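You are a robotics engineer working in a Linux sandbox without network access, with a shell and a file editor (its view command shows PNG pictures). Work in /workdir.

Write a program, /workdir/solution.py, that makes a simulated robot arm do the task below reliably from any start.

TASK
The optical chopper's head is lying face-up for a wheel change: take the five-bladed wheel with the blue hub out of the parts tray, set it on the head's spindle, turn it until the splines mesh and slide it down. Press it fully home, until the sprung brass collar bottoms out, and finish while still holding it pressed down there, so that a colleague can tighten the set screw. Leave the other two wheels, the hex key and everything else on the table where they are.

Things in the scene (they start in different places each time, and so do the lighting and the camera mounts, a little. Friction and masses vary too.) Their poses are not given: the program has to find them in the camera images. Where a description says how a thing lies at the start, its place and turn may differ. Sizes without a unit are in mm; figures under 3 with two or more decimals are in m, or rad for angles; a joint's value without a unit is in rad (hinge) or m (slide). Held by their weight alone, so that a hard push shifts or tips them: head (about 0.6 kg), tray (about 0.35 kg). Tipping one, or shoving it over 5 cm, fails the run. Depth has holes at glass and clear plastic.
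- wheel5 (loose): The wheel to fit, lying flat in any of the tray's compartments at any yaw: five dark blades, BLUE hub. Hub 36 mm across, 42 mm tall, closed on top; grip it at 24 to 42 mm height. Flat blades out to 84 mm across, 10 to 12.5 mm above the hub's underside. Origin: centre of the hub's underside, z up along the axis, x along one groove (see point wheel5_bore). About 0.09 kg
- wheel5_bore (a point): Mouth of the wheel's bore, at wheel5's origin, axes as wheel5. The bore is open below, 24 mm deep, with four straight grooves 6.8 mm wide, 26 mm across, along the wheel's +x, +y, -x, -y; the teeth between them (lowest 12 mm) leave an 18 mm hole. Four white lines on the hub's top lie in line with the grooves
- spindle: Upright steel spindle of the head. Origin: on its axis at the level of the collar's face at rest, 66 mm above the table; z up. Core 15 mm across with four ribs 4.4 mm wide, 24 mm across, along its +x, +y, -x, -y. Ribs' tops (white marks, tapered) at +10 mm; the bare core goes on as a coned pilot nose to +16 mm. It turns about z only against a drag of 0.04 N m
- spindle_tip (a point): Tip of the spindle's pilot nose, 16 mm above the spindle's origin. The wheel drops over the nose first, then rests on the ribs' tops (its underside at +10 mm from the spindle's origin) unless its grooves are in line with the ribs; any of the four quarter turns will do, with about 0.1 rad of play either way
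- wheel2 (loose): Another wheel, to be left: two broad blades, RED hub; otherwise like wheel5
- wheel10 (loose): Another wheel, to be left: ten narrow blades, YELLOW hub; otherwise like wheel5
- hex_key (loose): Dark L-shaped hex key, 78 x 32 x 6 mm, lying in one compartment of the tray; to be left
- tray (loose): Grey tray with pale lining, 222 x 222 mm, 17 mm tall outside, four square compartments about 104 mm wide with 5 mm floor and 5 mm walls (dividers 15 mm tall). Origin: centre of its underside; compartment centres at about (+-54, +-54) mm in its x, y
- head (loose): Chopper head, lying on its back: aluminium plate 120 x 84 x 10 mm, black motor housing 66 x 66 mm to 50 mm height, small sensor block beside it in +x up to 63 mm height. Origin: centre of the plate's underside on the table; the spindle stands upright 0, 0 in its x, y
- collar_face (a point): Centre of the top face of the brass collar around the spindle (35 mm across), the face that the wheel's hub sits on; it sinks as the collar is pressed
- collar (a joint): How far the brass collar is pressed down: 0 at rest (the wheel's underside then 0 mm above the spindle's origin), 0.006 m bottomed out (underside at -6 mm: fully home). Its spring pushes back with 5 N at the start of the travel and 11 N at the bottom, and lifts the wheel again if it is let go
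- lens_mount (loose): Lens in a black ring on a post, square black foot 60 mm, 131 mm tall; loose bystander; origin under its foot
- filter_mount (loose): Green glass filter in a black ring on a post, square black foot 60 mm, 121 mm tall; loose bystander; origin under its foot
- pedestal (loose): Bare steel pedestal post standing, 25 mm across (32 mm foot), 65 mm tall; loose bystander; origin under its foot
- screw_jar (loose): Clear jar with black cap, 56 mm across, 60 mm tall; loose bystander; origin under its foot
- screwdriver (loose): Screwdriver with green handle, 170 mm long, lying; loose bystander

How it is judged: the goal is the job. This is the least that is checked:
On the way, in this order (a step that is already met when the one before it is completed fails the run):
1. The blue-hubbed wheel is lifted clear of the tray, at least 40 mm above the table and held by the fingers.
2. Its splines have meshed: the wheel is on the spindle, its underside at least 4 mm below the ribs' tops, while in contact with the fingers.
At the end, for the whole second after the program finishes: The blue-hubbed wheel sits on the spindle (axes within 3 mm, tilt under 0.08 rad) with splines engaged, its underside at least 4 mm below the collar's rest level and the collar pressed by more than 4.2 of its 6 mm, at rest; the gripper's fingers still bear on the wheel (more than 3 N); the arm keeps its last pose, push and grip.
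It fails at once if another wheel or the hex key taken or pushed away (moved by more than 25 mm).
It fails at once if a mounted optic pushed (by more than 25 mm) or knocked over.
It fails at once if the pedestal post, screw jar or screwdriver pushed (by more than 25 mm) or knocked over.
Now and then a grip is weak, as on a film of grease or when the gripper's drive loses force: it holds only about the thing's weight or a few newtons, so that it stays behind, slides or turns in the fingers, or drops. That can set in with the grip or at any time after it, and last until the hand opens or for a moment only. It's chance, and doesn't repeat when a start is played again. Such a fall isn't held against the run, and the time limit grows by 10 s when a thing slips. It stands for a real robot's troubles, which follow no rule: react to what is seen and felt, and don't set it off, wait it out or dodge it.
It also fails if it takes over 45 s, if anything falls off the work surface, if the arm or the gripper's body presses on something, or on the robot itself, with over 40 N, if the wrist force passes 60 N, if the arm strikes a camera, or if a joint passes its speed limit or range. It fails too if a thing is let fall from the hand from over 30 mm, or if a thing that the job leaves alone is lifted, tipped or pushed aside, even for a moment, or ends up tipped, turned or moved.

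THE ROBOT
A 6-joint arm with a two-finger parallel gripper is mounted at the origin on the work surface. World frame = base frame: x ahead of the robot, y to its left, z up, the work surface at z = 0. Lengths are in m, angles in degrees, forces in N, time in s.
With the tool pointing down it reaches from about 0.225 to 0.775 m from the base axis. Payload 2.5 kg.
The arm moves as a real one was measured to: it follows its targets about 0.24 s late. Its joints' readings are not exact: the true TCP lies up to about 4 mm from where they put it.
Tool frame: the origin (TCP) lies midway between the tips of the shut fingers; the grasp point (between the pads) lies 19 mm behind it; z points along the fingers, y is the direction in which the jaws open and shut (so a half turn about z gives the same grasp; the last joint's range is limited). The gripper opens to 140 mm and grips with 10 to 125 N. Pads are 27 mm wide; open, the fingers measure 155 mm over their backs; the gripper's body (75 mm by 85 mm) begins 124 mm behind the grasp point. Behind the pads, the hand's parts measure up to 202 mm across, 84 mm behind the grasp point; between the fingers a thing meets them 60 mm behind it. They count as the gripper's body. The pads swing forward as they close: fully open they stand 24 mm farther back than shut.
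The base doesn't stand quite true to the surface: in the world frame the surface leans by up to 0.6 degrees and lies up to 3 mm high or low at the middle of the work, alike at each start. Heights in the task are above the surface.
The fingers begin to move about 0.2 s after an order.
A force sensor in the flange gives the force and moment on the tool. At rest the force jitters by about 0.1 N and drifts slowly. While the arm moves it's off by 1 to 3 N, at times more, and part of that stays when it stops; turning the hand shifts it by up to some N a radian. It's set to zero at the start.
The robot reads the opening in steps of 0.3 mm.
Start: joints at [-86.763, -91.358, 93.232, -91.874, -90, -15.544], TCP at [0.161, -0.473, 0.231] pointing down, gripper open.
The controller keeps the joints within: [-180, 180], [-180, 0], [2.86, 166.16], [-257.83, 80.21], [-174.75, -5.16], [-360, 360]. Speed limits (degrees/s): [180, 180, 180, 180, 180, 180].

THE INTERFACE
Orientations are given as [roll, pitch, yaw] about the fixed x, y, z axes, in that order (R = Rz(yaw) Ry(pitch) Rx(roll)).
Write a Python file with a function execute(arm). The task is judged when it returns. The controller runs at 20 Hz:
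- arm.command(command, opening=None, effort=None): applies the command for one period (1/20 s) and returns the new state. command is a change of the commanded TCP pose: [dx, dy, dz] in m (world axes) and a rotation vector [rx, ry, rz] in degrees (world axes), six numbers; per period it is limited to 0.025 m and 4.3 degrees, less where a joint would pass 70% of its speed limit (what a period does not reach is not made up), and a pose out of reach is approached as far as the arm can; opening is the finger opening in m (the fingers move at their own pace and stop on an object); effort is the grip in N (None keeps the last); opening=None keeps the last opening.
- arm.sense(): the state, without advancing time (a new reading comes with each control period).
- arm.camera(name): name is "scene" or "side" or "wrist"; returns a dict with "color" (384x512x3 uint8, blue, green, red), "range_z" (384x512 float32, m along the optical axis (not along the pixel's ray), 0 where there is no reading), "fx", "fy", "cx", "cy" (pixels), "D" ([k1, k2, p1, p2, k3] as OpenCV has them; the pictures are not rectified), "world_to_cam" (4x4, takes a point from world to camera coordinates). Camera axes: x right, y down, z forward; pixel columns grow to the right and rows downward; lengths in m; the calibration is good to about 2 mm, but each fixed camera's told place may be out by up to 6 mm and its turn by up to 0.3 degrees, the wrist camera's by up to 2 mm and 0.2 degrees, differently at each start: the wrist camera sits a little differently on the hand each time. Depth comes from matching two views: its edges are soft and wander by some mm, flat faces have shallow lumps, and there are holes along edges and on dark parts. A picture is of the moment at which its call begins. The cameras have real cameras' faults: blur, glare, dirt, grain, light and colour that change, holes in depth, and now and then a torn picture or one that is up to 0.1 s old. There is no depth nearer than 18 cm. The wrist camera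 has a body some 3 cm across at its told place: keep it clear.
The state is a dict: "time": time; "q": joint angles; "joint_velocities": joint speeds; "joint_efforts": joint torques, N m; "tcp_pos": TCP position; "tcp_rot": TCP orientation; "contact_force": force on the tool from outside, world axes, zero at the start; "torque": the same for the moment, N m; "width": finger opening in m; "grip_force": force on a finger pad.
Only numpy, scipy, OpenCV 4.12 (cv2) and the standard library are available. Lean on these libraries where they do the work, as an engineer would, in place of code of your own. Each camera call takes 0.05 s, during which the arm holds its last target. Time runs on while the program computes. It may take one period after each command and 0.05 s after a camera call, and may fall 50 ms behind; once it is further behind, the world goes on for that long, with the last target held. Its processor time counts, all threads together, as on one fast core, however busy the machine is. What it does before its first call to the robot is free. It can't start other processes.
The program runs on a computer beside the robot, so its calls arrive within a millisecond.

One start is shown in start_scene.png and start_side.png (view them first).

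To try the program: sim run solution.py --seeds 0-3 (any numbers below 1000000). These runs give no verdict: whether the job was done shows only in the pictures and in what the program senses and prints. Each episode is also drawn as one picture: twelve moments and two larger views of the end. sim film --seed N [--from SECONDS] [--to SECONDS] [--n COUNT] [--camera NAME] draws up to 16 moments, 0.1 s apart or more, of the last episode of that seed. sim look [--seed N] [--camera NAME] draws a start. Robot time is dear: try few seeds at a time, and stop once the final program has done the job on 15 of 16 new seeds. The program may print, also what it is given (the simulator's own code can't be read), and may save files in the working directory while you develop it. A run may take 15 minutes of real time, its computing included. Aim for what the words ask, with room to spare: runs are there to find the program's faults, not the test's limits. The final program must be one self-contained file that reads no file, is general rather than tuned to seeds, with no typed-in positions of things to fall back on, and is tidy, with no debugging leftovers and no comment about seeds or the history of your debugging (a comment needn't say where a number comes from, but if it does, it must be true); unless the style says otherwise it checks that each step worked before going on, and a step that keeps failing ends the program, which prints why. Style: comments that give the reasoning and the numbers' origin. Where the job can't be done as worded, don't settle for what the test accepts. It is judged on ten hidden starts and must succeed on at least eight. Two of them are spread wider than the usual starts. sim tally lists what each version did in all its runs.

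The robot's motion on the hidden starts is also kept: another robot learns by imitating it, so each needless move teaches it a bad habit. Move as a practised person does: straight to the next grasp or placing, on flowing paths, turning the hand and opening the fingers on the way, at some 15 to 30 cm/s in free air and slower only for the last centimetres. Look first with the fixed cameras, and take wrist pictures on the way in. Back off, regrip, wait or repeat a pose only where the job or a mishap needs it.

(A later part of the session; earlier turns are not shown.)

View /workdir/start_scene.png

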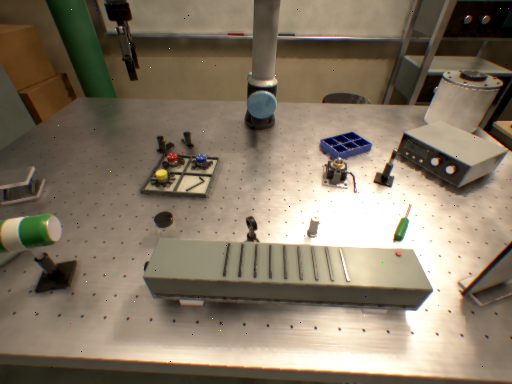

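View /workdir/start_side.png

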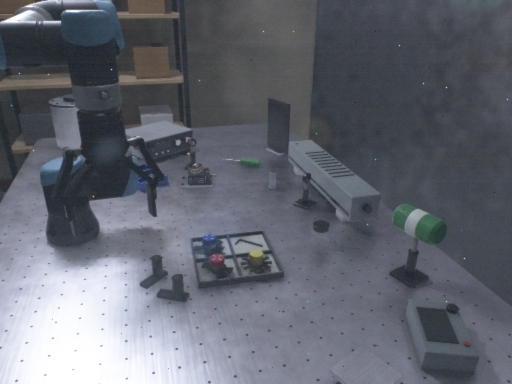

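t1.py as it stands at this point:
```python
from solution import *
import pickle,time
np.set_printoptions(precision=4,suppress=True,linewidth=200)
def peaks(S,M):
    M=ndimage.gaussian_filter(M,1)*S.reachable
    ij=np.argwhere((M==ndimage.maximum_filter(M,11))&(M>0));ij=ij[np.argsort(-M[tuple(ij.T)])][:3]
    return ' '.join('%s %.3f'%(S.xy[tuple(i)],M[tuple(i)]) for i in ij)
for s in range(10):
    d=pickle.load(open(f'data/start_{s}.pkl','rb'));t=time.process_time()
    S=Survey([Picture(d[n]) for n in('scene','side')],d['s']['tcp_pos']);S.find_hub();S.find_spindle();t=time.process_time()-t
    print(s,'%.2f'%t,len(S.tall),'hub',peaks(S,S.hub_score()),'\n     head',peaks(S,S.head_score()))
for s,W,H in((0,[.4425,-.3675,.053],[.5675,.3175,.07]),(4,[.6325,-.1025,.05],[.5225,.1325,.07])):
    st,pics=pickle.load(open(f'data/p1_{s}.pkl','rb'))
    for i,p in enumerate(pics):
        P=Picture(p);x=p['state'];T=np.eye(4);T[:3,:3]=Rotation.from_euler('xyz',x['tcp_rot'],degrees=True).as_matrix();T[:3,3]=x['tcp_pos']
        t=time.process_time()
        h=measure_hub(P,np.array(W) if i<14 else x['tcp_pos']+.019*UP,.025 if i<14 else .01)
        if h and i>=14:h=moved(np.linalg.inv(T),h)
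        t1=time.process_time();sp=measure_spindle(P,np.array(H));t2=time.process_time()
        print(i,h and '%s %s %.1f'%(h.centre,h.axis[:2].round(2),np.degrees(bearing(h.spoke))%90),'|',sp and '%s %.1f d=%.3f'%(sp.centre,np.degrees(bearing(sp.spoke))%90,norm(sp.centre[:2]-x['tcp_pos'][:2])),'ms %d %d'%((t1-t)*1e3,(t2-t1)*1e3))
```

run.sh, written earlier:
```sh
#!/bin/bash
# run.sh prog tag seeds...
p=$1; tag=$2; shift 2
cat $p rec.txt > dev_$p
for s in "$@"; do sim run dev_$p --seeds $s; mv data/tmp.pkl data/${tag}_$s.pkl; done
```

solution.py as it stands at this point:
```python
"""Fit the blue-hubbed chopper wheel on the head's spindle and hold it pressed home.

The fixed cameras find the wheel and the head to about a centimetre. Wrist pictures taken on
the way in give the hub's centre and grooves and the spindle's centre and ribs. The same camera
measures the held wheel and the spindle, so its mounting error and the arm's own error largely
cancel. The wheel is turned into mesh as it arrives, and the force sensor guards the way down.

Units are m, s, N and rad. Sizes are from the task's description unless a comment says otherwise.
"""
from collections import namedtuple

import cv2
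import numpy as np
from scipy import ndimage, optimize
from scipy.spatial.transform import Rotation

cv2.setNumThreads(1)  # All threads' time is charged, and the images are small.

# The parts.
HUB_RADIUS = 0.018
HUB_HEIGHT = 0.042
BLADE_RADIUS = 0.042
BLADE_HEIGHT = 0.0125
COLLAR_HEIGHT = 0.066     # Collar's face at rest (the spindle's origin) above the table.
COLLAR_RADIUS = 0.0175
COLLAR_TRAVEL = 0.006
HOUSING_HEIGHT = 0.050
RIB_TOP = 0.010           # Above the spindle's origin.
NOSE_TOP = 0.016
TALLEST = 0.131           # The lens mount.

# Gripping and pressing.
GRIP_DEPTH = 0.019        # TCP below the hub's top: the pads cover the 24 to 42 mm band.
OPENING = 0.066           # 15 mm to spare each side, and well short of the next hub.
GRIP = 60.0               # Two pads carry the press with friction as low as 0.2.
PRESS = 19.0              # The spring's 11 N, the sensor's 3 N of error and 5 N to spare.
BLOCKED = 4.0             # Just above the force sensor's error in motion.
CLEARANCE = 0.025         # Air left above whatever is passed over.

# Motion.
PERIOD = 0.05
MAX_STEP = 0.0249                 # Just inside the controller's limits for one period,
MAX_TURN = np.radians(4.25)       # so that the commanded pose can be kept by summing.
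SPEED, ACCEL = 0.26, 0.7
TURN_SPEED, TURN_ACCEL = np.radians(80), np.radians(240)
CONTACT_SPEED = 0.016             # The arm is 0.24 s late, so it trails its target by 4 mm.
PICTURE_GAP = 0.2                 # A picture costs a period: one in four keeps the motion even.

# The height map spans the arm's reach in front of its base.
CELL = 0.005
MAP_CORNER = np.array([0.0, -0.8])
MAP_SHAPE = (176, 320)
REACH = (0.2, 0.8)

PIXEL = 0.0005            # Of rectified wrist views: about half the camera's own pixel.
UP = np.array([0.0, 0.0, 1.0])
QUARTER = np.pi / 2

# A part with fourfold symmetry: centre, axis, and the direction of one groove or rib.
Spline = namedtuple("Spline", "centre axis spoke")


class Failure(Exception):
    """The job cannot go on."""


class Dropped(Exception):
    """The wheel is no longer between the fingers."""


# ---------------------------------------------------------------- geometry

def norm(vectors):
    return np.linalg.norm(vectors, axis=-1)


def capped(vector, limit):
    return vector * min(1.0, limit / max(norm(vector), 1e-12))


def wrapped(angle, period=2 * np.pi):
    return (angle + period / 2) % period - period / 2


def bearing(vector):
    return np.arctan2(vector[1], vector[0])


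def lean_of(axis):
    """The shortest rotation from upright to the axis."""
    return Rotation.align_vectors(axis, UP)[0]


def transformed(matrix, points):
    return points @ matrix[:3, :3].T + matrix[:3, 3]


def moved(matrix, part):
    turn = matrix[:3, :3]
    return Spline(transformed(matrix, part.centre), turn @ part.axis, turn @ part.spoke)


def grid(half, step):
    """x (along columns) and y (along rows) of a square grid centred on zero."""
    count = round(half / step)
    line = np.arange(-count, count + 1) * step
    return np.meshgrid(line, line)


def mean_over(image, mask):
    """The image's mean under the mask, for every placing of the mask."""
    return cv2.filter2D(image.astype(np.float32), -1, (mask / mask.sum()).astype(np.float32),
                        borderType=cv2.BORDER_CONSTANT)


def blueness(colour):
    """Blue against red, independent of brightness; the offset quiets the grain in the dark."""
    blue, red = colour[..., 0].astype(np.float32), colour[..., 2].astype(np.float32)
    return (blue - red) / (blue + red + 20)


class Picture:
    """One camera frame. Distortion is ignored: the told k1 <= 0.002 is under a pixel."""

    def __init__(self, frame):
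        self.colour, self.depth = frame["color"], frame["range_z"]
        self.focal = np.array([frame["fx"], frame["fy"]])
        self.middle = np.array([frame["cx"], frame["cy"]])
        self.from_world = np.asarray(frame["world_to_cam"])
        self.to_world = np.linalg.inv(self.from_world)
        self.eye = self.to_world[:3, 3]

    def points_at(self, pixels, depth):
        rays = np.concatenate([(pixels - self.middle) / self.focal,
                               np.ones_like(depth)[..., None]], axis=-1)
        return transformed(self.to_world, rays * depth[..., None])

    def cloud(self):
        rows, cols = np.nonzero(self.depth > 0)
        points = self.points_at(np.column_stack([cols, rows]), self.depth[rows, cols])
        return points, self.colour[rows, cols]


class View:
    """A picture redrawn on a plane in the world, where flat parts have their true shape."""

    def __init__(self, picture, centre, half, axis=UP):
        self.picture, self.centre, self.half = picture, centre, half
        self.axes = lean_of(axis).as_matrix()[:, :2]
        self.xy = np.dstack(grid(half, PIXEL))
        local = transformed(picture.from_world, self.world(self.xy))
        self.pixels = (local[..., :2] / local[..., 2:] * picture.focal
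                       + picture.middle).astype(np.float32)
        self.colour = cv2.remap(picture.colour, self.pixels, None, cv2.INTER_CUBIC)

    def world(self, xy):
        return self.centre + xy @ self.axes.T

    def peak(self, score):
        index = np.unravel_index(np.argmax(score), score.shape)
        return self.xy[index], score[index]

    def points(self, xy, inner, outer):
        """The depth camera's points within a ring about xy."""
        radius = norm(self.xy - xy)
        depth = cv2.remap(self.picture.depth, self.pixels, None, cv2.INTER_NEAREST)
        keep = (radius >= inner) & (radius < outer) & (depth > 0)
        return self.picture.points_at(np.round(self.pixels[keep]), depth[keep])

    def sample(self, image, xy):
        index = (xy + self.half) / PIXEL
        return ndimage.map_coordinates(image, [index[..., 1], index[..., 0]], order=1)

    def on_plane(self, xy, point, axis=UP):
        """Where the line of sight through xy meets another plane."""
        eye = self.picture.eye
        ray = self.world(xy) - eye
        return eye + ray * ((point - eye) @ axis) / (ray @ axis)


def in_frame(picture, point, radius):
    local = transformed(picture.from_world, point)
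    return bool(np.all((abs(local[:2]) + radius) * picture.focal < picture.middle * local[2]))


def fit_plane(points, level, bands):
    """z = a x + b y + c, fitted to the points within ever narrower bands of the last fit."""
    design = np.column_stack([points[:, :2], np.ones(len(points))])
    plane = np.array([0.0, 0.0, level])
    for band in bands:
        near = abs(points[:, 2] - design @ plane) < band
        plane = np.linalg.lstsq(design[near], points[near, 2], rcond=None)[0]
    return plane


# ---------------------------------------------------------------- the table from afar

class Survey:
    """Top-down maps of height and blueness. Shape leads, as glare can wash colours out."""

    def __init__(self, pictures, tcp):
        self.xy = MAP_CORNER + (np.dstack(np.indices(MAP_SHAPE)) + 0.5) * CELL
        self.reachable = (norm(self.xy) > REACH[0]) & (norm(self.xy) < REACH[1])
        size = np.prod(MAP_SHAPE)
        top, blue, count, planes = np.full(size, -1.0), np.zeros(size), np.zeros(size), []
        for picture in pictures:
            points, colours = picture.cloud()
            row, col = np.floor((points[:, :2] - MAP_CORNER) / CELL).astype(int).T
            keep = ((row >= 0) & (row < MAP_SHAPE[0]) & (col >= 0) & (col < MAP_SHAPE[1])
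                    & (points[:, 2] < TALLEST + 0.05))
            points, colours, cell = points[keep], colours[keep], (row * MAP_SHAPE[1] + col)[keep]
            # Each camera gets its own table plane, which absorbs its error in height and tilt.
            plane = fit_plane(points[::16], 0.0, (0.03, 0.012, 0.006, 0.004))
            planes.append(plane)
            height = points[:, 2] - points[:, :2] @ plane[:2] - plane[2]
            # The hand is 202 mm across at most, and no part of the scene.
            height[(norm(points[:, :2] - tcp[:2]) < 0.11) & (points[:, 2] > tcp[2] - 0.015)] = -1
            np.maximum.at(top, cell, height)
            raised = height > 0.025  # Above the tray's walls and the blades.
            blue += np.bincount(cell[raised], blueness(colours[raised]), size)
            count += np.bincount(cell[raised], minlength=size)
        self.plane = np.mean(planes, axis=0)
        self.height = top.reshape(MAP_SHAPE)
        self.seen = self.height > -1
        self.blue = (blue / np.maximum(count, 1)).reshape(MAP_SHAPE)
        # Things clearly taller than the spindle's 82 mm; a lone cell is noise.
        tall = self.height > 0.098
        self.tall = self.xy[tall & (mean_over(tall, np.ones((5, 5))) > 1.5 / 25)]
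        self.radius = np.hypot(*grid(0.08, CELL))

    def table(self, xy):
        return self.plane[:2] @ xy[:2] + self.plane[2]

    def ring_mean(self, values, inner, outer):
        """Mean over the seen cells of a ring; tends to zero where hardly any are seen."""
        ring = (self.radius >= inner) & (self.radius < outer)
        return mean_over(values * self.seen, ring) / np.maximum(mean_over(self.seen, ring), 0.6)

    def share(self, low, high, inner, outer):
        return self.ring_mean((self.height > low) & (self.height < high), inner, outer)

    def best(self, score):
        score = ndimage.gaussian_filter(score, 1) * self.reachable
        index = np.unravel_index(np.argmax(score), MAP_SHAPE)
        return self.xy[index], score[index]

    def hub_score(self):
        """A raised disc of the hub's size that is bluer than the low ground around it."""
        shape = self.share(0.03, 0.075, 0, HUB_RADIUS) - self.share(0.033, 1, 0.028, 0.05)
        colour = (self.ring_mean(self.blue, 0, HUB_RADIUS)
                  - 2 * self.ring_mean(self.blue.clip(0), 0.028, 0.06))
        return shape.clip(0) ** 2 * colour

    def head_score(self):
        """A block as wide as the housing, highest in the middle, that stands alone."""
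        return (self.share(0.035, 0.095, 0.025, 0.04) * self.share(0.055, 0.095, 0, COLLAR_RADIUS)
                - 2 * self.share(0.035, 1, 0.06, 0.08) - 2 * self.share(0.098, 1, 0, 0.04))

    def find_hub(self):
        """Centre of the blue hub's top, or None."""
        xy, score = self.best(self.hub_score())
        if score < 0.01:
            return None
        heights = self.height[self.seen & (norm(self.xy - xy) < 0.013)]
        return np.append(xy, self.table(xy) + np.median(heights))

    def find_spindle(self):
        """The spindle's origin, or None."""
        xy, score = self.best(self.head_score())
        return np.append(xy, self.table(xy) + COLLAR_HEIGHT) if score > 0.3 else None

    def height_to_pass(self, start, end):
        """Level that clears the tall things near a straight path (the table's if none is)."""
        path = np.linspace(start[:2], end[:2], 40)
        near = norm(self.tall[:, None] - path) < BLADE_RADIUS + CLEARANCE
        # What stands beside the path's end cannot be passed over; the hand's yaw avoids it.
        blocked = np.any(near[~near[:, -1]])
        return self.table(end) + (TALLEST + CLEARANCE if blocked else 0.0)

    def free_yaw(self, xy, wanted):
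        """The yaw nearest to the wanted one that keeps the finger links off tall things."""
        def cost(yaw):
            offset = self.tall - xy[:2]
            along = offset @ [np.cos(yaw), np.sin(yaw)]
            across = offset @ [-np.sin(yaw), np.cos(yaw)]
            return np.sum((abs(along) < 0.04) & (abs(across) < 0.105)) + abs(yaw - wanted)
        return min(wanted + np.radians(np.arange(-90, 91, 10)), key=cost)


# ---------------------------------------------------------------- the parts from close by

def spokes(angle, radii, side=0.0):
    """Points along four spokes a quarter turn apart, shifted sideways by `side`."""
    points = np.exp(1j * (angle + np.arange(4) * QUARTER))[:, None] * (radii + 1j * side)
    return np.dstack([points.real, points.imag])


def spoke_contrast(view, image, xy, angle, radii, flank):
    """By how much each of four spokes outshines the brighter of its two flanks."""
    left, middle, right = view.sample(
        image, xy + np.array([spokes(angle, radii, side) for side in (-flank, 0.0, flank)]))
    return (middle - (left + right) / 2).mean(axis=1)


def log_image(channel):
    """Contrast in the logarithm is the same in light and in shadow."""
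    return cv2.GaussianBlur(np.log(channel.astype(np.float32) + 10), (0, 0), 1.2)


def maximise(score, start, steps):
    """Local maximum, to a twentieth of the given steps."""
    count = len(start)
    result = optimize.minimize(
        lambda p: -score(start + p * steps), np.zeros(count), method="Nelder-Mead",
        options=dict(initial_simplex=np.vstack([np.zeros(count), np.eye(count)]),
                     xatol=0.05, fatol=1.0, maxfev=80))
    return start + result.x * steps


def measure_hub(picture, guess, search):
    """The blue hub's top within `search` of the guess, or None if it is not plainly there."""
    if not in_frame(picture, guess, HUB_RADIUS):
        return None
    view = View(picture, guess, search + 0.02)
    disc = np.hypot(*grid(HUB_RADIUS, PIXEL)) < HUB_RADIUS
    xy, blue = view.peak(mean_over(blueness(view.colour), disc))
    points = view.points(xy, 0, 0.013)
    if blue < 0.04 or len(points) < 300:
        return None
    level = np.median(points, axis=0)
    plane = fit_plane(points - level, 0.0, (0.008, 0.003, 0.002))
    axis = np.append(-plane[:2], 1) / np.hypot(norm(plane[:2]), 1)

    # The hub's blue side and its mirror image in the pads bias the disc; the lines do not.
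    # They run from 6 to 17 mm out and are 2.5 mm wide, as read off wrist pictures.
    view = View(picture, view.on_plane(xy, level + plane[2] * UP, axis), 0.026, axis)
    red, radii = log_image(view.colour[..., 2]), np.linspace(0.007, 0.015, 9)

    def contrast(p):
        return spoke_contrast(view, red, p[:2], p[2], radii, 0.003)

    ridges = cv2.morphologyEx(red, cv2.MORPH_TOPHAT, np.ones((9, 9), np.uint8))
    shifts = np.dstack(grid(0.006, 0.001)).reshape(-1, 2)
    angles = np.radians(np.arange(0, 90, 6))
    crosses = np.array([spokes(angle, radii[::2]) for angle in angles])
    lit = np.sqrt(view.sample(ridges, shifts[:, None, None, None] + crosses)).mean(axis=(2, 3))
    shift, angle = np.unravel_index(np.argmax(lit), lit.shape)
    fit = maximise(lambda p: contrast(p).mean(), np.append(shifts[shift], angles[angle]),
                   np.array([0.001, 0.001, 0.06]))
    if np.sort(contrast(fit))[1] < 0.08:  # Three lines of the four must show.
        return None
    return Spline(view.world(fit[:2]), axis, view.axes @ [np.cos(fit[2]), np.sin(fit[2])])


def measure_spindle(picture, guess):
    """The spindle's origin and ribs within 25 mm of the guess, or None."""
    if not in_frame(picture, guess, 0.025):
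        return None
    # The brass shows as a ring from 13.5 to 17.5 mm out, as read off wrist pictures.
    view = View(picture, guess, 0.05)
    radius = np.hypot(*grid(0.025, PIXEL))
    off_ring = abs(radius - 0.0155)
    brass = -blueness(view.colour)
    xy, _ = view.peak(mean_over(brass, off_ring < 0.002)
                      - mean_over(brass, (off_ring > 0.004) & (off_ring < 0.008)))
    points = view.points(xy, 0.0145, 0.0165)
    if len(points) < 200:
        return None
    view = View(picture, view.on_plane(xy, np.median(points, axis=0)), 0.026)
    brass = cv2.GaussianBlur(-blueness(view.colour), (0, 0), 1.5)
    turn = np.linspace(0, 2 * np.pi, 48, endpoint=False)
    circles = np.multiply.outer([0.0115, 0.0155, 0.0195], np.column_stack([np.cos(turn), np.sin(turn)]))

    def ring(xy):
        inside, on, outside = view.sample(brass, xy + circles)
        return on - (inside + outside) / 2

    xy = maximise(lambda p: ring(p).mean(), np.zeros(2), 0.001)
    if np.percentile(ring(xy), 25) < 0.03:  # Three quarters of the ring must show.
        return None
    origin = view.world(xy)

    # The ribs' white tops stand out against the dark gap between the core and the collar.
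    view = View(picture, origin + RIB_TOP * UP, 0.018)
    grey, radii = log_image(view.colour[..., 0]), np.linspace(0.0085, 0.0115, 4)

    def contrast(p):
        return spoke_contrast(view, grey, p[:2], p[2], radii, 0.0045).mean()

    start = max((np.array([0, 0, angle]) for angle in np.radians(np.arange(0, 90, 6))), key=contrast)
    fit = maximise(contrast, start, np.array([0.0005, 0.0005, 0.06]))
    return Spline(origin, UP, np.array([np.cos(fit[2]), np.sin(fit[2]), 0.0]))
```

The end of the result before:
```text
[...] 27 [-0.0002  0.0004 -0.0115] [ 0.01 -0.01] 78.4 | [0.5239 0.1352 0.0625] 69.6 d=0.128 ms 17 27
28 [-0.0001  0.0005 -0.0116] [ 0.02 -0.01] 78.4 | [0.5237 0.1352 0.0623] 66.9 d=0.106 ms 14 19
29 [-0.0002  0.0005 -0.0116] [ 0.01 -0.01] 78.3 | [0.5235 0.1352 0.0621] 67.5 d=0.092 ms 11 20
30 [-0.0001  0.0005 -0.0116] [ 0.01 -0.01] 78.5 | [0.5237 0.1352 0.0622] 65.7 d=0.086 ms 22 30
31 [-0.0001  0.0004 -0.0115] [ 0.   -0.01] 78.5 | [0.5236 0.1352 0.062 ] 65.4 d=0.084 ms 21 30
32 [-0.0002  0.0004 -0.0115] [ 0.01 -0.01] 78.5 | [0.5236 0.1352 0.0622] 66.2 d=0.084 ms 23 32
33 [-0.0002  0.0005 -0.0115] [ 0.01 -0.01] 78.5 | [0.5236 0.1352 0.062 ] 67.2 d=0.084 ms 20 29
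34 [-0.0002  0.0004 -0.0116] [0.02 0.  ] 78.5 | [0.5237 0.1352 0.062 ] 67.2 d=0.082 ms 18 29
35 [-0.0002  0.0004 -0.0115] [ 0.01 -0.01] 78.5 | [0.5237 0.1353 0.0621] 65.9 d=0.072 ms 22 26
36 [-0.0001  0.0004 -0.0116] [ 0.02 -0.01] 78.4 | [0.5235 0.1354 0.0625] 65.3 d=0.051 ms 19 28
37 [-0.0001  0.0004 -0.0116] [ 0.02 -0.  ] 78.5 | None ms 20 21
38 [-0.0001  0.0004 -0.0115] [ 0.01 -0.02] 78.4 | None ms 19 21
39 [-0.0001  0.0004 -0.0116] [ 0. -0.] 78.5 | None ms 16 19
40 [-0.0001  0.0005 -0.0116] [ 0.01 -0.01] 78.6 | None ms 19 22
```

```bash
cd /workdir; cat > log.py <<'E'
import pickle,sys,numpy as np
np.set_printoptions(precision=1,suppress=True,linewidth=200,floatmode='fixed')
st,pics=pickle.load(open(f'data/{sys.argv[1]}.pkl','rb'));a,b=map(float,sys.argv[2:4]);k=int(sys.argv[4]) if len(sys.argv)>4 else 1
c=pics[0]['state']['tcp_pos'] if pics[0]['name']!='wrist' else np.array([ 0.16098366, -0.47337997,  0.23119296]);l=st[0]
for i,s in enumerate(st):
    c=c+s['cmd'][:3];v=np.linalg.norm(s['tcp_pos']-l['tcp_pos'])/max(s['time']-l['time'],.01);l=s
    if a<=s['time']<=b and i%k==0:print('%.2f'%s['time'],c*1e3,s['tcp_pos']*1e3,'v%3.0f yaw %.1f'%(v*1e3,s['tcp_rot'][2]),s['contact_force'],'tz %.2f w %.1f g %.1f'%(s['torque'][2],s['width']*1e3,s['grip_force']))
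E
python3 log.py p1_0 3.7 5.6; python3 log.py p1_4 3.8 5.5; sim tally
```

```text
3.70 [ 442.5 -367.5   31.0] [ 442.5 -367.5   33.8] v 26 yaw -0.0 [-9.0 -3.8 -0.5] tz 0.07 w 66.0 g 0.0
3.75 [ 442.5 -367.5   31.0] [ 442.5 -367.5   32.9] v 18 yaw -0.0 [-9.0 -3.6 -1.0] tz 0.07 w 66.0 g 0.0
3.80 [ 442.5 -367.5   31.0] [ 442.5 -367.5   32.3] v 13 yaw 0.0 [-8.9 -4.1 -0.3] tz 0.07 w 66.0 g 0.0
3.85 [ 442.5 -367.5   31.0] [ 442.5 -367.5   31.9] v  8 yaw -0.0 [-9.0 -4.2 -0.2] tz 0.08 w 56.0 g 0.0
3.95 [ 442.5 -367.5   31.0] [ 442.6 -367.7   31.6] v  3 yaw -0.0 [-11.5  -1.1  17.5] tz 0.07 w 32.3 g 54.5
4.00 [ 442.5 -367.5   31.0] [ 442.8 -367.8   31.8] v  7 yaw 0.0 [-10.1  -2.8   8.4] tz 0.08 w 32.3 g 59.9
4.05 [ 442.5 -367.5   31.0] [ 442.8 -367.9   31.8] v  0 yaw 0.0 [-10.2  -2.6   8.8] tz 0.07 w 32.3 g 59.9
4.10 [ 442.5 -367.5   31.0] [ 442.8 -367.9   31.8] v  0 yaw 0.0 [-10.5  -2.4   9.5] tz 0.07 w 32.3 g 59.9
4.15 [ 442.5 -367.5   31.0] [ 442.8 -367.8   31.7] v  2 yaw 0.0 [-9.4 -3.1  6.5] tz 0.08 w 32.0 g 60.1
4.25 [ 442.5 -367.5   31.0] [ 442.6 -367.6   31.3] v  5 yaw 0.0 [-8.4 -4.1  1.1] tz 0.08 w 35.1 g 11.1
4.30 [ 442.5 -367.5   31.0] [ 442.6 -367.6   31.2] v  2 yaw -0.0 [-8.5 -4.2  0.7] tz 0.05 w 35.3 g 7.8
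4.35 [ 442.5 -367.5   31.0] [ 442.6 -367.6   31.1] v  1 yaw -0.0 [-8.6 -4.4  0.5] tz 0.07 w 35.3 g 7.5
4.40 [ 442.5 -367.5   31.0] [ 442.6 -367.6   31.1] v  0 yaw -0.0 [-8.8 -4.2  0.6] tz 0.08 w 35.3 g 7.5
4.45 [ 442.5 -367.5   31.0] [ 442.6 -367.6   31.1] v  0 yaw -0.0 [-8.7 -4.1  0.4] tz 0.06 w 35.3 g 7.5
4.55 [ 442.5 -367.5   31.0] [ 442.5 -367.6   31.1] v  0 yaw -0.0 [-8.6 -4.1  0.6] tz 0.07 w 35.3 g 7.5
4.60 [ 442.5 -367.5   31.0] [ 442.5 -367.6   31.1] v  0 yaw -0.0 [-8.6 -4.1  0.4] tz 0.06 w 35.3 g 7.5
4.65 [ 442.5 -367.5   31.0] [ 442.5 -367.6   31.1] v  0 yaw -0.0 [-8.6 -4.0  0.5] tz 0.06 w 35.3 g 7.5
4.70 [ 442.5 -367.5   31.0] [ 442.6 -367.6   31.1] v  0 yaw -0.0 [-8.8 -4.0  0.5] tz 0.08 w 35.3 g 7.5
4.75 [ 442.5 -367.5   31.0] [ 442.6 -367.6   31.1] v  0 yaw -0.0 [-8.6 -4.4  0.7] tz 0.06 w 35.3 g 7.5
4.85 [ 442.5 -367.5   31.0] [ 442.5 -367.6   31.1] v  0 yaw -0.0 [-8.7 -4.4  0.4] tz 0.07 w 35.3 g 7.5
4.90 [ 442.5 -367.5   31.0] [ 442.5 -367.6   31.1] v  0 yaw -0.0 [-8.6 -4.1  0.3] tz 0.07 w 35.3 g 7.5
4.95 [ 442.5 -367.5   31.0] [ 442.6 -367.6   31.1] v  0 yaw -0.0 [-8.6 -4.1  0.4] tz 0.07 w 35.3 g 7.5
5.00 [ 442.5 -367.5   31.0] [ 442.6 -367.6   31.1] v  0 yaw -0.0 [-8.8 -4.1  0.6] tz 0.06 w 35.3 g 7.5
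5.05 [ 442.5 -367.5   31.0] [ 442.5 -367.6   31.1] v  0 yaw -0.0 [-8.9 -4.2  0.5] tz 0.06 w 35.3 g 7.5
5.15 [ 442.5 -367.5   31.7] [ 442.5 -367.6   31.1] v  0 yaw -0.0 [-8.8 -4.2  0.4] tz 0.06 w 35.3 g 7.5
5.20 [ 442.5 -367.5   33.8] [ 442.5 -367.6   31.1] v  1 yaw 0.0 [-8.9 -4.2 -0.5] tz 0.07 w 35.3 g 7.4
5.25 [ 442.5 -367.5   37.0] [ 442.5 -367.5   31.3] v  4 yaw 0.0 [-9.0 -4.5 -1.1] tz 0.07 w 35.3 g 7.3
5.30 [ 442.5 -367.5   41.3] [ 442.4 -367.4   31.9] v 12 yaw 0.1 [-8.4 -3.8 -1.6] tz 0.07 w 35.3 g 7.2
5.35 [ 442.5 -367.5   46.5] [ 442.4 -367.4   33.1] v 26 yaw 0.2 [-8.9 -3.6 -0.9] tz 0.08 w 35.3 g 6.9
5.45 [ 442.5 -367.5   52.4] [ 442.4 -367.4   37.8] v 47 yaw 0.7 [-9.2 -4.2 -1.0] tz 0.07 w 31.7 g 64.1
5.50 [ 442.5 -367.5   58.9] [ 442.5 -367.4   40.5] v 53 yaw 1.0 [-9.3 -4.3 -2.2] tz 0.08 w 31.7 g 64.1
5.55 [ 442.5 -367.5   65.8] [ 442.4 -367.4   43.7] v 64 yaw 1.3 [-9.0 -3.5 -1.2] tz 0.07 w 31.7 g 64.1
5.60 [ 442.5 -367.5   73.1] [ 442.4 -367.4   47.7] v 80 yaw 1.7 [-9.5 -3.8 -1.6] tz 0.07 w 31.7 g 64.1
3.80 [ 632.5 -102.5   29.0] [ 632.5 -102.5   30.3] v 13 yaw 0.0 [ 4.6 -1.0  0.3] tz 0.05 w 66.0 g 0.0
3.85 [ 632.5 -102.5   29.0] [ 632.5 -102.5   29.9] v  9 yaw 0.0 [ 4.8 -0.8  0.4] tz 0.03 w 56.0 g 0.0
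3.95 [ 632.5 -102.5   29.0] [ 632.7 -102.5   29.6] v  3 yaw 0.0 [-0.3  0.6 16.3] tz 0.05 w 32.3 g 53.5
4.00 [ 632.5 -102.5   29.0] [ 632.9 -102.6   29.9] v  8 yaw 0.0 [ 3.9 -0.6  8.1] tz 0.04 w 32.0 g 60.3
4.05 [ 632.5 -102.5   29.0] [ 632.9 -102.6   29.9] v  0 yaw 0.0 [ 3.6 -0.5  8.4] tz 0.05 w 32.0 g 60.3
4.10 [ 632.5 -102.5   29.0] [ 632.9 -102.6   29.9] v  0 yaw 0.0 [ 3.1 -0.3  8.7] tz 0.04 w 32.0 g 60.3
4.15 [ 632.5 -102.5   29.0] [ 632.9 -102.6   29.7] v  3 yaw 0.0 [ 4.6 -0.8  6.8] tz 0.03 w 32.0 g 60.6
4.25 [ 632.5 -102.5   29.0] [ 632.7 -102.5   29.3] v  5 yaw 0.0 [ 5.4 -1.3  1.1] tz 0.06 w 35.3 g 8.3
4.30 [ 632.5 -102.5   29.0] [ 632.6 -102.5   29.2] v  3 yaw 0.0 [ 5.0 -1.6  0.3] tz 0.06 w 35.6 g 3.3
4.35 [ 632.5 -102.5   29.0] [ 632.6 -102.5   29.1] v  1 yaw 0.0 [ 4.9 -1.7  0.5] tz 0.06 w 35.6 g 3.0
4.40 [ 632.5 -102.5   29.0] [ 632.5 -102.5   29.1] v  1 yaw 0.0 [ 5.0 -1.6  0.8] tz 0.05 w 35.6 g 3.0
4.45 [ 632.5 -102.5   29.0] [ 632.5 -102.5   29.1] v  0 yaw 0.0 [ 5.0 -1.5  0.6] tz 0.06 w 35.6 g 2.9
4.55 [ 632.5 -102.5   29.0] [ 632.5 -102.5   29.0] v  0 yaw 0.0 [ 5.1 -1.5  0.7] tz 0.06 w 35.6 g 2.9
4.60 [ 632.5 -102.5   29.0] [ 632.5 -102.5   29.0] v  0 yaw 0.0 [ 4.9 -1.6  0.4] tz 0.04 w 35.6 g 2.9
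4.65 [ 632.5 -102.5   29.0] [ 632.5 -102.5   29.0] v  0 yaw 0.0 [ 4.9 -1.4  0.6] tz 0.03 w 35.6 g 2.9
4.70 [ 632.5 -102.5   29.0] [ 632.5 -102.5   29.0] v  0 yaw 0.0 [ 5.2 -1.8  0.6] tz 0.05 w 35.6 g 2.9
4.75 [ 632.5 -102.5   29.0] [ 632.5 -102.5   29.0] v  0 yaw 0.0 [ 5.0 -1.4  0.6] tz 0.06 w 35.6 g 2.9
4.85 [ 632.5 -102.5   29.0] [ 632.5 -102.5   29.0] v  0 yaw 0.0 [ 5.0 -1.7  0.6] tz 0.05 w 35.6 g 2.9
4.90 [ 632.5 -102.5   29.0] [ 632.5 -102.5   29.0] v  0 yaw 0.0 [ 5.1 -1.8  0.4] tz 0.03 w 35.6 g 2.9
4.95 [ 632.5 -102.5   29.0] [ 632.5 -102.5   29.0] v  0 yaw -0.0 [ 5.1 -1.5  0.6] tz 0.05 w 35.6 g 2.9
5.00 [ 632.5 -102.5   29.0] [ 632.5 -102.5   29.0] v  0 yaw 0.0 [ 5.0 -1.6  0.6] tz 0.06 w 35.6 g 2.9
5.05 [ 632.5 -102.5   29.0] [ 632.5 -102.5   29.0] v  0 yaw 0.0 [ 5.1 -1.7  0.5] tz 0.05 w 35.6 g 2.9
5.15 [ 632.5 -102.5   29.7] [ 632.5 -102.5   29.0] v  0 yaw 0.0 [ 4.9 -1.4  0.7] tz 0.05 w 35.6 g 2.9
5.20 [ 632.5 -102.5   31.8] [ 632.5 -102.5   29.1] v  1 yaw 0.0 [ 5.2 -1.7  0.1] tz 0.05 w 35.6 g 2.9
5.25 [ 632.5 -102.5   35.1] [ 632.4 -102.5   29.2] v  4 yaw 0.0 [ 5.0 -1.7 -0.3] tz 0.04 w 35.6 g 2.9
5.30 [ 632.5 -102.5   39.5] [ 632.4 -102.5   29.9] v 13 yaw 0.1 [ 5.1 -1.5 -0.2] tz 0.06 w 35.6 g 2.8
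5.35 [ 632.5 -102.5   44.8] [ 632.4 -102.5   31.2] v 26 yaw 0.2 [ 4.7 -1.8 -1.1] tz 0.05 w 35.6 g 2.7
5.45 [ 632.5 -102.5   50.8] [ 632.4 -102.5   35.9] v 47 yaw 0.7 [ 5.0 -1.4 -1.8] tz 0.04 w 31.5 g 64.4
5.50 [ 632.5 -102.5   57.5] [ 632.4 -102.5   38.7] v 54 yaw 1.0 [ 5.1 -1.6 -1.5] tz 0.04 w 31.5 g 64.4
version 1, probe0.py: 1 runs, on seeds 0; peak wrist force 0 N, highest fall 0 mm, largest shift of a thing to be left alone 0 mm
version 2, probe0.py: 10 runs, on seeds 0-9; peak wrist force 0 N, highest fall 0 mm, largest shift of a thing to be left alone 0 mm
version 3, dev_probe1.py: 1 runs, on seeds 0; peak wrist force 10 N, highest fall 0 mm, largest shift of a thing to be left alone 0 mm
version 4, dev_probe1.py: 1 runs, on seeds 4; peak wrist force 9 N, highest fall 0 mm, largest shift of a thing to be left alone 0 mm
The program as it stands hasn't run.
```

```bash
cd /workdir; python3 - <<'E'
s=open('solution.py').read()
s=s.replace('''outshines the brighter of its two flanks''','''outshines its two flanks''')
s=s.replace('''        shape = self.share(0.03, 0.075, 0, HUB_RADIUS) - self.share(0.033, 1, 0.028, 0.05)
''','''        shape = self.share(0.033, 0.075, 0, HUB_RADIUS) - self.share(0.03, 1, 0.028, 0.05)
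''').replace("- 2 * self.ring_mean(self.blue.clip(0), 0.028, 0.06))","- 6 * self.ring_mean(self.blue.clip(0), 0.03, 0.08))")
s=s.replace("self.share(0.035, 0.095, 0.025, 0.04) *","self.share(0.035, 0.095, 0.032, 0.042) *").replace("if score > 0.3 else","if score > 0.25 else")
s+='''

def consensus(sightings):
    """The mean of the largest group of sightings that agree, and that group's size.

    Sound sightings were measured to repeat within 0.5 mm and 2 degrees. A torn or stale picture
    is out by much more, and is outvoted. Ties go to the newest.
    """
    centres, axes, spoke = (np.array(column) for column in zip(*reversed(sightings)))
    angles = bearing(spoke.T)
    turns = wrapped(angles - angles[:, None], QUARTER)
    agree = (norm(centres - centres[:, None]) < 0.002) & (abs(turns) < np.radians(7))
    best = np.argmax(agree.sum(axis=1))
    group = agree[best]
    angle = angles[best] + turns[best, group].mean()
    axis = axes[group].mean(axis=0)
    return Spline(centres[group].mean(axis=0), axis / norm(axis),
                  np.array([np.cos(angle), np.sin(angle), 0.0])), group.sum()


def real_lean(axis):
    """An axis's lean as a rotation vector; under 4 degrees it is taken for depth noise."""
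    lean = lean_of(axis).as_rotvec()
    return lean if norm(lean) > np.radians(4) else np.zeros(3)


# ---------------------------------------------------------------- the hand

def hand_rotation(angles):
    """The tool's rotation for (lean about x, lean about y, yaw); no lean is straight down."""
    return Rotation.from_rotvec([*angles[:2], 0]) * Rotation.from_euler("xz", [np.pi, angles[2]])


class Hand:
    """Keeps the commanded pose and steers it smoothly to goals that may change on the way."""

    def __init__(self, arm):
        self.arm = arm
        self.state = arm.sense()
        self.target = self.position.copy()
        self.angles = np.array([0.0, 0.0, np.radians(self.state["tcp_rot"][2])])
        self.velocity, self.spin = np.zeros(3), np.zeros(3)
        self.opening = OPENING
        self.commanded_at = self.pictured_at = self.firm_at = self.time
        self.forces, self.force_zero = [np.zeros(3)], np.zeros(3)

    @property
    def time(self):
        return self.state["time"]

    @property
    def position(self):
        return np.asarray(self.state["tcp_pos"])

    @property
    def pose(self):
        pose = np.eye(4)
        pose[:3, :3] = Rotation.from_euler("xyz", self.state["tcp_rot"], degrees=True).as_matrix()
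        pose[:3, 3] = self.position
        return pose

    @property
    def force(self):
        return self.forces[-1] - self.force_zero

    def zero_force(self):
        """The sensor's offset shifts with every move and turn: take it anew before contact."""
        self.force_zero = np.median(self.forces[-5:], axis=0)

    def picture(self, camera="wrist"):
        """A picture, and the tool's pose when it was taken."""
        self.state = self.arm.sense()
        self.pictured_at, pose = self.time, self.pose
        return Picture(self.arm.camera(camera)), pose

    def picture_due(self):
        return self.time - self.pictured_at > PICTURE_GAP - PERIOD / 2

    def during(self, seconds):
        """Loop for at most this long."""
        end = self.time + seconds
        while self.time < end:
            yield

    def drive(self, velocity=(0, 0, 0), spin=(0, 0, 0)):
        """Move for a period, making up for one that a picture took."""
        elapsed = np.clip(self.arm.sense()["time"] - self.commanded_at, 0, PERIOD) + PERIOD
        self.velocity, self.spin = np.array(velocity, float), np.array(spin, float)
        step = capped(self.velocity * elapsed, MAX_STEP)
        angles = self.angles + capped(self.spin * elapsed, MAX_TURN)
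        turn = (hand_rotation(angles) * hand_rotation(self.angles).inv()).as_rotvec(degrees=True)
        self.state = self.arm.command([*step, *turn], opening=self.opening, effort=GRIP)
        self.target, self.angles, self.commanded_at = self.target + step, angles, self.time
        self.forces.append(np.asarray(self.state["contact_force"]))
        if self.state["grip_force"] > GRIP / 2:
            self.firm_at = self.time

    def steer(self, goal, angles, cruise=-np.inf):
        """One period of an arch that rises to the cruise height and comes down on the goal.

        Returns whether the commanded pose has arrived.
        """
        offset = goal - self.target
        distance = norm(offset[:2])
        # Aiming at a funnel four times as high as wide makes the last stretch vertical.
        funnel = np.clip(cruise - goal[2], 0, 4 * distance)
        heading = offset + funnel * UP
        remaining = norm(heading) + funnel
        climb = heading[2]
        if climb > 0 and funnel > 0:
            # Straight up from 80 mm under the cruise height, then rounding off.
            heading[:2] = capped(offset[:2], 0.05) * max(0.0, 1 - climb / 0.08)
        # Brake at half the allowed rate; the linear tail (7/s) keeps a doubled step short of the goal.
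        speed = min(SPEED, np.sqrt(ACCEL * remaining), 7 * remaining)
        velocity = heading / max(norm(heading), 1e-9) * speed
        turn = angles - self.angles
        spin = capped(7 * turn, min(TURN_SPEED, np.sqrt(TURN_ACCEL * norm(turn))))
        self.drive(self.velocity + capped(velocity - self.velocity, ACCEL * PERIOD * 1.5),
                   self.spin + capped(spin - self.spin, TURN_ACCEL * PERIOD * 1.5))
        return norm(goal - self.target) < 0.0015 and norm(angles - self.angles) < np.radians(2)

    def move(self, goal, angles, cruise=-np.inf):
        while not self.steer(goal, angles, cruise):
            pass

    def is_empty(self):
        """On the hub the opening was seen to read 31 to 36 mm, as the pads give."""
        return self.state["width"] < 0.024

    def is_weak(self):
        """The drive has lost its force for more than a flicker."""
        return self.time - self.firm_at > 0.22

    def close(self, goal, angles):
        """Close the fingers while the arm settles on the goal."""
        self.opening = 0.0
        for _ in self.during(0.8):
            self.steer(goal, angles)
            if self.firm_at == self.time:
                break
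        if self.is_empty():
            raise Dropped("the fingers closed on nothing")

    def release(self):
        self.opening = OPENING
        for _ in self.during(1.0):
            self.drive()
            if self.state["width"] > 2 * HUB_RADIUS + 0.006:
                break


# ---------------------------------------------------------------- the job

class Job:
    def __init__(self, arm):
        self.hand = Hand(arm)
        self.in_hand = []   # Sightings of the held hub's top, in the tool frame.
        self.source = None  # The hand's position and angles at the last pick.
        for _ in range(3):  # A torn picture can spoil a look.
            self.survey = self.look_around("scene", "side")
            hub, origin = self.survey.find_hub(), self.survey.find_spindle()
            if hub is not None and origin is not None:
                break
        else:
            raise Failure("the fixed cameras do not show both the blue hub and the head")
        self.hub = Spline(hub, UP, None)
        self.spindle = Spline(origin, UP, None)

    def look_around(self, *cameras):
        return Survey([self.hand.picture(camera)[0] for camera in cameras], self.hand.position)

    def run(self):
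        for _ in range(5):
            try:
                self.pick()
                if self.carry():
                    return self.fit()
                print("The grip is poor: setting the wheel back to grip it anew.")
                self.put_back()
            except Dropped as why:
                print(f"Looking for the wheel again: {why}.")
                self.find_again()
        raise Failure("the wheel could not be kept in the fingers in five tries")

    # ---- taking the wheel

    def pick(self):
        """Swoop down on the hub, correcting by wrist pictures on the way, and grip it."""
        hand, sightings, votes = self.hand, [], 0
        # The camera sits on the tool's +x side. Pointing that within 45 degrees of the way to
        # the head lets it see the spindle ahead of the held wheel.
        way = bearing(self.spindle.centre - self.hub.centre)
        yaw = way + np.clip(hand.angles[2] - way, -QUARTER / 2, QUARTER / 2)
        # Turn only as far as the reach gives time for; the rest is done while carrying.
        in_time = 0.7 * TURN_SPEED * (norm(self.hub.centre - hand.target) / SPEED + 0.3)
        yaw = hand.angles[2] + np.clip(yaw - hand.angles[2], -in_time, in_time)
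        yaw = self.survey.free_yaw(self.hub.centre, yaw)
        for _ in hand.during(6):
            if hand.picture_due():
                sighting = measure_hub(hand.picture()[0], self.hub.centre, 0.025)
                if sighting:
                    sightings.append(sighting)
                    self.hub, votes = consensus(sightings[-4:])
            lean = real_lean(self.hub.axis) if votes >= 2 else np.zeros(3)
            angles = np.append(lean[:2], yaw)
            goal = self.hub.centre - GRIP_DEPTH * Rotation.from_rotvec(lean).apply(UP)
            # 40 mm over the hubs leaves the clearance even where the late arm cuts the corner.
            cruise = max(self.hub.centre[2] + 0.04, self.survey.height_to_pass(hand.position, goal))
            if votes < 2:  # The fingers stay above the hub until two pictures agree on it.
                goal = self.hub.centre + CLEARANCE * UP
            if hand.steer(goal, angles, cruise) and votes >= 2:
                break
        else:
            raise Dropped("the wrist camera does not find the hub where it was expected")
        hand.close(goal, angles)
        self.source = goal, angles
        self.in_hand = [moved(np.linalg.inv(hand.pose), self.hub)]

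    def put_back(self):
        """Stand the wheel where it came from, allowing for how far it has slid, and let go."""
        hand = self.hand
        place, angles = self.source
        for _ in hand.during(4):
            self.watch_wheel()
            goal = place + (GRIP_DEPTH - self.grip_depth) * UP
            if hand.steer(goal, angles, place[2] + 0.06):
                return hand.release()
        raise Failure("the wheel could not be set back down")

    def find_again(self):
        """After a slip the wheel has mostly stayed behind; otherwise search the table."""
        hand = self.hand
        hand.opening = OPENING
        while norm(hand.velocity) > 0.01:
            hand.drive(hand.velocity - capped(hand.velocity, 2 * ACCEL * PERIOD), hand.spin / 2)
        hand.release()
        for attempt in range(4):
            sighting = measure_hub(hand.picture()[0], self.hub.centre, 0.03)
            top = sighting.centre if sighting else self.look_around("scene", "side", "wrist").find_hub()
            if top is not None:
                self.hub = Spline(top, UP, None)
                return
            if attempt == 1:  # The hand itself may be hiding it.
                hand.move(hand.target + 0.1 * UP, hand.angles)
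        raise Failure("the wheel is nowhere to be seen with its hub upward")

    # ---- the wheel in the hand

    @property
    def held(self):
        return consensus(self.in_hand[-3:])[0]

    @property
    def grip_depth(self):
        return -self.held.centre[2]

    @property
    def bore(self):
        """The bore's mouth in the tool frame, whose z points down."""
        held = self.held
        return held.centre + HUB_HEIGHT * Rotation.from_rotvec(real_lean(-held.axis)).apply(UP)

    @property
    def level(self):
        """The wheel's underside above the spindle's origin."""
        return transformed(self.hand.pose, self.bore)[2] - self.spindle.centre[2]

    def watch_wheel(self):
        """Check the grip and, when a picture is due, how the wheel sits. Returns that picture."""
        if self.hand.is_empty():
            raise Dropped("it slipped out of the fingers")
        if not self.hand.picture_due():
            return None
        picture, pose = self.hand.picture()
        sighting = measure_hub(picture, transformed(pose, self.held.centre), 0.008)
        if sighting:
            self.in_hand.append(moved(np.linalg.inv(pose), sighting))
        return picture

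    def pose_for(self, place, yaw):
        """The hand's position and angles that hold the wheel upright with its bore at a place."""
        axis = hand_rotation([0, 0, yaw]).apply(self.held.axis)
        angles = np.append(-real_lean(axis)[:2], yaw)
        return place - hand_rotation(angles).apply(self.bore), angles

    def meshing_yaw(self, near):
        """The hand's yaw closest to the given one that lines the grooves up with the ribs."""
        groove = hand_rotation([0, 0, near]).apply(self.held.spoke)
        return near + wrapped(bearing(self.spindle.spoke) - bearing(groove), QUARTER)

    def carry(self):
        """Bring the wheel just above the nose, lined up. False if the grip fails at the outset."""
        hand, sightings, sure = self.hand, [], False
        way = bearing(self.spindle.centre - self.source[0])
        turn = wrapped(way - hand.angles[2])
        yaw = hand.angles[2] + turn - np.clip(turn, -QUARTER / 2, QUARTER / 2)
        for _ in hand.during(8):
            picture = self.watch_wheel()
            # With under 8 mm of the hub between the pads, a small jolt would lose it.
            poor = hand.is_weak() or self.grip_depth < 0.008
            if poor and norm(hand.position[:2] - self.source[0][:2]) < 0.04:
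                return False
            distance = norm(hand.position[:2] - self.spindle.centre[:2])
            # Nearer than 50 mm the blades were seen to cover the collar.
            if picture and 0.05 < distance < 0.3:
                sighting = measure_spindle(picture, self.spindle.centre)
                if sighting:
                    sightings.append(sighting)
                    spindle, votes = consensus(sightings[-4:])
                    if votes >= 2:
                        self.spindle, sure = spindle, True
            over = self.spindle.centre + (NOSE_TOP + CLEARANCE) * UP
            if sure:
                yaw = self.meshing_yaw(yaw)
                place = self.spindle.centre + (NOSE_TOP + 0.004) * UP
            else:  # Head for where the camera, 81 mm off the tool's axis, looks straight down on it.
                place = over - 0.075 * np.array([np.cos(yaw), np.sin(yaw), 0])
            goal, angles = self.pose_for(place, yaw)
            cruise = max(over[2], self.survey.height_to_pass(hand.position, over)) + self.bore[2]
            if hand.steer(goal, angles, cruise) and sure:
                return True
        raise Failure("the wrist camera does not find the spindle")

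    # ---- on the spindle

    def fit(self):
        """Mesh the splines and press home; if the wheel will not go on, lift it and aim anew."""
        for _ in range(3):
            if self.mesh() and self.press():
                print(f"Holding the wheel home: underside at {self.level * 1000:.1f} mm, "
                      f"pressed with {self.hand.force[2]:.0f} N.")
                return
            print(f"The wheel stopped at {self.level * 1000:.1f} mm: lifting it to look again.")
            self.hand.move(self.hand.target + (NOSE_TOP + 0.015 - self.level) * UP, self.hand.angles)
            self.carry()
        raise Failure("the wheel would not slide down the spindle in three tries")

    def feed(self, speed, spin=0.0):
        """Move down for a period, giving way to side forces beyond the sensor's error."""
        side = self.hand.force[:2]
        self.hand.drive([*(GIVE * (side - capped(side, 2.5))), -speed], [0, 0, spin])

    def has_slid(self):
        """The fingers have slid 4 mm down the hub, out of the band where it is to be gripped."""
        return self.grip_depth > GRIP_DEPTH + 0.004

    def mesh(self):
        """Lower the wheel past the ribs' tops, turning it if it comes to rest on them."""
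        hand, resting_since = self.hand, None
        hand.zero_force()
        for _ in hand.during(9):
            self.watch_wheel()
            if self.level < RIB_TOP - 0.005:
                return True
            if self.level > NOSE_TOP + 0.002 and hand.force[2] < BLOCKED:
                hand.zero_force()
            if resting_since is None and (hand.force[2] > BLOCKED or self.has_slid()):
                resting_since = hand.time
                # Take back the lead that the late arm has yet to follow.
                hand.hold_height()
            if resting_since is None:
                self.feed(CONTACT_SPEED)
            elif self.level > (RIB_TOP + NOSE_TOP) / 2 and hand.time - resting_since > 0.6:
                return False  # It stands on the nose, beside the bore.
            elif self.has_slid() and self.level < RIB_TOP + 0.002:
                self.regrip()
            else:
                # A near miss is likeliest: try 12 degrees back, then a quarter turn and more
                # forward. At 3 N on ribs 10 mm out, friction stays under the spindle's drag.
                spin = np.radians(-24 if hand.time - resting_since < 0.5 else 24)
                free = hand.force[2] < 1.5
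                self.feed(0.004 if free else GIVE * (3.0 - hand.force[2]),
                          spin if self.level > RIB_TOP - 0.003 or not free else 0.0)
        return False

    def press(self):
        """Push until the force is well over the spring's and the wheel is seen to be home."""
        hand, regrips, heights = self.hand, 0, []
        for _ in hand.during(15):
            self.watch_wheel()
            if self.has_slid() or (hand.is_weak() and self.level < 0.002):
                regrips += 1
                if regrips > 3:
                    raise Failure("the wheel keeps sliding in the fingers when it is pressed")
                self.regrip()
                heights = []
            lacking = PRESS - hand.force[2]
            heights = heights + [hand.position[2]] if abs(lacking) < 3 else []
            # At rest under the full force for 0.4 s, which spans two pictures.
            if len(heights) >= 6 and np.ptp(heights[-6:]) < 0.0003:
                return self.level < -COLLAR_TRAVEL + 0.002
            commanded_level = self.level + hand.target[2] - hand.position[2]
            on_the_way = commanded_level > -COLLAR_TRAVEL and lacking > 6
            self.feed(CONTACT_SPEED if on_the_way else GIVE * lacking)
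        raise Failure("the pressing force does not settle")

    def regrip(self):
        """Grip the wheel anew while the spindle carries it."""
        print("The wheel slides in the fingers: gripping it anew on the spindle.")
        hand = self.hand
        hand.hold_height()
        for _ in hand.during(1.0):  # Ease the spring first, or it would throw the wheel.
            if hand.force[2] < BLOCKED or self.level > -0.001:
                break
            self.feed(-CONTACT_SPEED)
        hand.hold_height()
        hand.release()
        hub = moved(hand.pose, self.held)
        hub = measure_hub(hand.picture()[0], hub.centre, 0.008) or hub
        goal = np.append(self.spindle.centre[:2], hub.centre[2] - GRIP_DEPTH)
        angles = hand.angles * UP
        hand.move(goal, angles)
        hand.close(goal, angles)
        self.in_hand = [moved(np.linalg.inv(hand.pose), hub)]


def execute(arm):
    try:
        Job(arm).run()
    except (Failure, Dropped) as why:
        print(f"Stopped: {why}.")
'''
s=s.replace('''    def is_empty(self):''','''    def hold_height(self):
        """Stop at the present height, taking back the lead that the late arm has yet to follow."""
        self.send((self.position[2] - self.target[2]) * UP, np.zeros(3))
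        self.velocity = np.zeros(3)

    def is_empty(self):''').replace('''                # Take back the lead that the late arm has yet to follow.
''','')
s=s.replace('''        step = capped(self.velocity * elapsed, MAX_STEP)
        angles = self.angles + capped(self.spin * elapsed, MAX_TURN)
''','''        self.send(self.velocity * elapsed, self.spin * elapsed)

    def send(self, step, swing):
        step, angles = capped(step, MAX_STEP), self.angles + capped(swing, MAX_TURN)
''')
s=s.replace('''CLEARANCE = 0.025 ''','''GIVE = 0.00025            # m/s per N: on the arm's measured 10 N/mm, a 0.4 s response.
CLEARANCE = 0.025 ''')
open('solution.py','w').write(s)
E
OMP_NUM_THREADS=1 python3 t1.py | head -20; ./run.sh solution.py a 1 8
```

```text
0 0.25 3069 hub [ 0.4425 -0.3625] 0.159 [0.4725 0.4825] 0.000 [ 0.2075 -0.4175] 0.000 
     head [0.5675 0.3175] 0.733 [ 0.7425 -0.2525] 0.272 [ 0.2325 -0.2925] 0.032
1 0.20 2859 hub [ 0.5675 -0.1375] 0.203 [0.7325 0.1825] 0.002 [ 0.2725 -0.4025] 0.001 
     head [0.4025 0.2125] 0.668 [ 0.7175 -0.3525] 0.226 [ 0.2325 -0.2975] 0.034
2 0.18 3091 hub [ 0.5425 -0.2225] 0.109 [0.2075 0.2775] 0.000 [ 0.2725 -0.4075] 0.000 
     head [0.5725 0.2925] 0.636 [ 0.2825 -0.3825] 0.042 [ 0.2225 -0.2825] 0.021
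3 0.18 2758 hub [ 0.4125 -0.2125] 0.127 [0.6575 0.4525] 0.000 
     head [0.5075 0.1575] 0.629 [ 0.7125 -0.2375] 0.259 [ 0.2825 -0.3875] 0.039
4 0.18 3061 hub [ 0.6275 -0.1075] 0.061 [0.7575 0.0325] 0.000 [ 0.7325 -0.0525] 0.000 
     head [0.5225 0.1375] 0.735 [ 0.7475 -0.2525] 0.319 [ 0.2825 -0.3975] 0.031
5 0.17 3020 hub [ 0.5775 -0.0425] 0.166 [0.1475 0.4125] 0.000 [0.4925 0.4925] 0.000 
     head [0.5925 0.1825] 0.750 [ 0.7325 -0.2225] 0.291 [ 0.2625 -0.3975] 0.030
6 0.16 2788 hub [ 0.6525 -0.1875] 0.132 [0.1425 0.1425] 0.000 [0.4525 0.4925] 0.000 
     head [0.5425 0.2925] 0.739 [ 0.2725 -0.3975] 0.041 [ 0.2225 -0.2775] 0.016
7 0.19 3067 hub [ 0.4425 -0.2475] 0.177 [ 0.2625 -0.4075] 0.000 [ 0.2225 -0.3125] 0.000 
     head [0.5925 0.2175] 0.792 [ 0.7425 -0.2525] 0.338 [ 0.2675 -0.3975] 0.044
8 0.19 3039 hub [ 0.6025 -0.0825] 0.184 [ 0.2725 -0.4025] 0.004 [ 0.2325 -0.3075] 0.003 
     head [0.6225 0.0725] 0.778 [ 0.7325 -0.2425] 0.285 [ 0.2675 -0.4075] 0.043
9 0.19 3248 hub [ 0.6375 -0.1225] 0.131 [ 0.0775 -0.3275] 0.000 
     head [0.4975 0.3075] 0.702 [ 0.2775 -0.3925] 0.041 [ 0.2125 -0.2875] 0.034
seed 1: stopped at 13.71 s: the program stopped with an error, or used up its computing time (13.71 s, 0.06 s of it while the program computed)
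  peaks (forces smoothed over 0.04 s; joint_speed as a share of its limit): {'wrist_N': 27.49, 'joint_speed': 0.39}
  printed:
    Traceback (most recent call last):
      File "/workdir/dev_solution.py", line 834, in execute
        finally: _pk.dump((r.st,r.pics),open('data/tmp.pkl','wb'))
                 ~~~~~~~~^^^^^^^^^^^^^^^^^^^^^^^^^^^^^^^^^^^^^^^^^
    OSError: [Errno 27] File too large
    Holding the wheel home: underside at -5.9 mm, pressed with 21 N.
seed 1 drawn, picture: /workdir/pics/film_14_1.png
1 run
seed 8: stopped at 10.17 s: the program stopped with an error, or used up its computing time (10.17 s, 0.07 s of it while the program computed)
  peaks (forces smoothed over 0.04 s; joint_speed as a share of its limit): {'wrist_N': 19.66, 'joint_speed': 0.34}
  printed:
    Traceback (most recent call last):
      File "/workdir/dev_solution.py", line 834, in execute
        finally: _pk.dump((r.st,r.pics),open('data/tmp.pkl','wb'))
                 ~~~~~~~~^^^^^^^^^^^^^^^^^^^^^^^^^^^^^^^^^^^^^^^^^
    OSError: [Errno 27] File too large
    Holding the wheel home: underside at -5.8 mm, pressed with 20 N.
seed 8 drawn, picture: /workdir/pics/film_15_8.png
1 run
```

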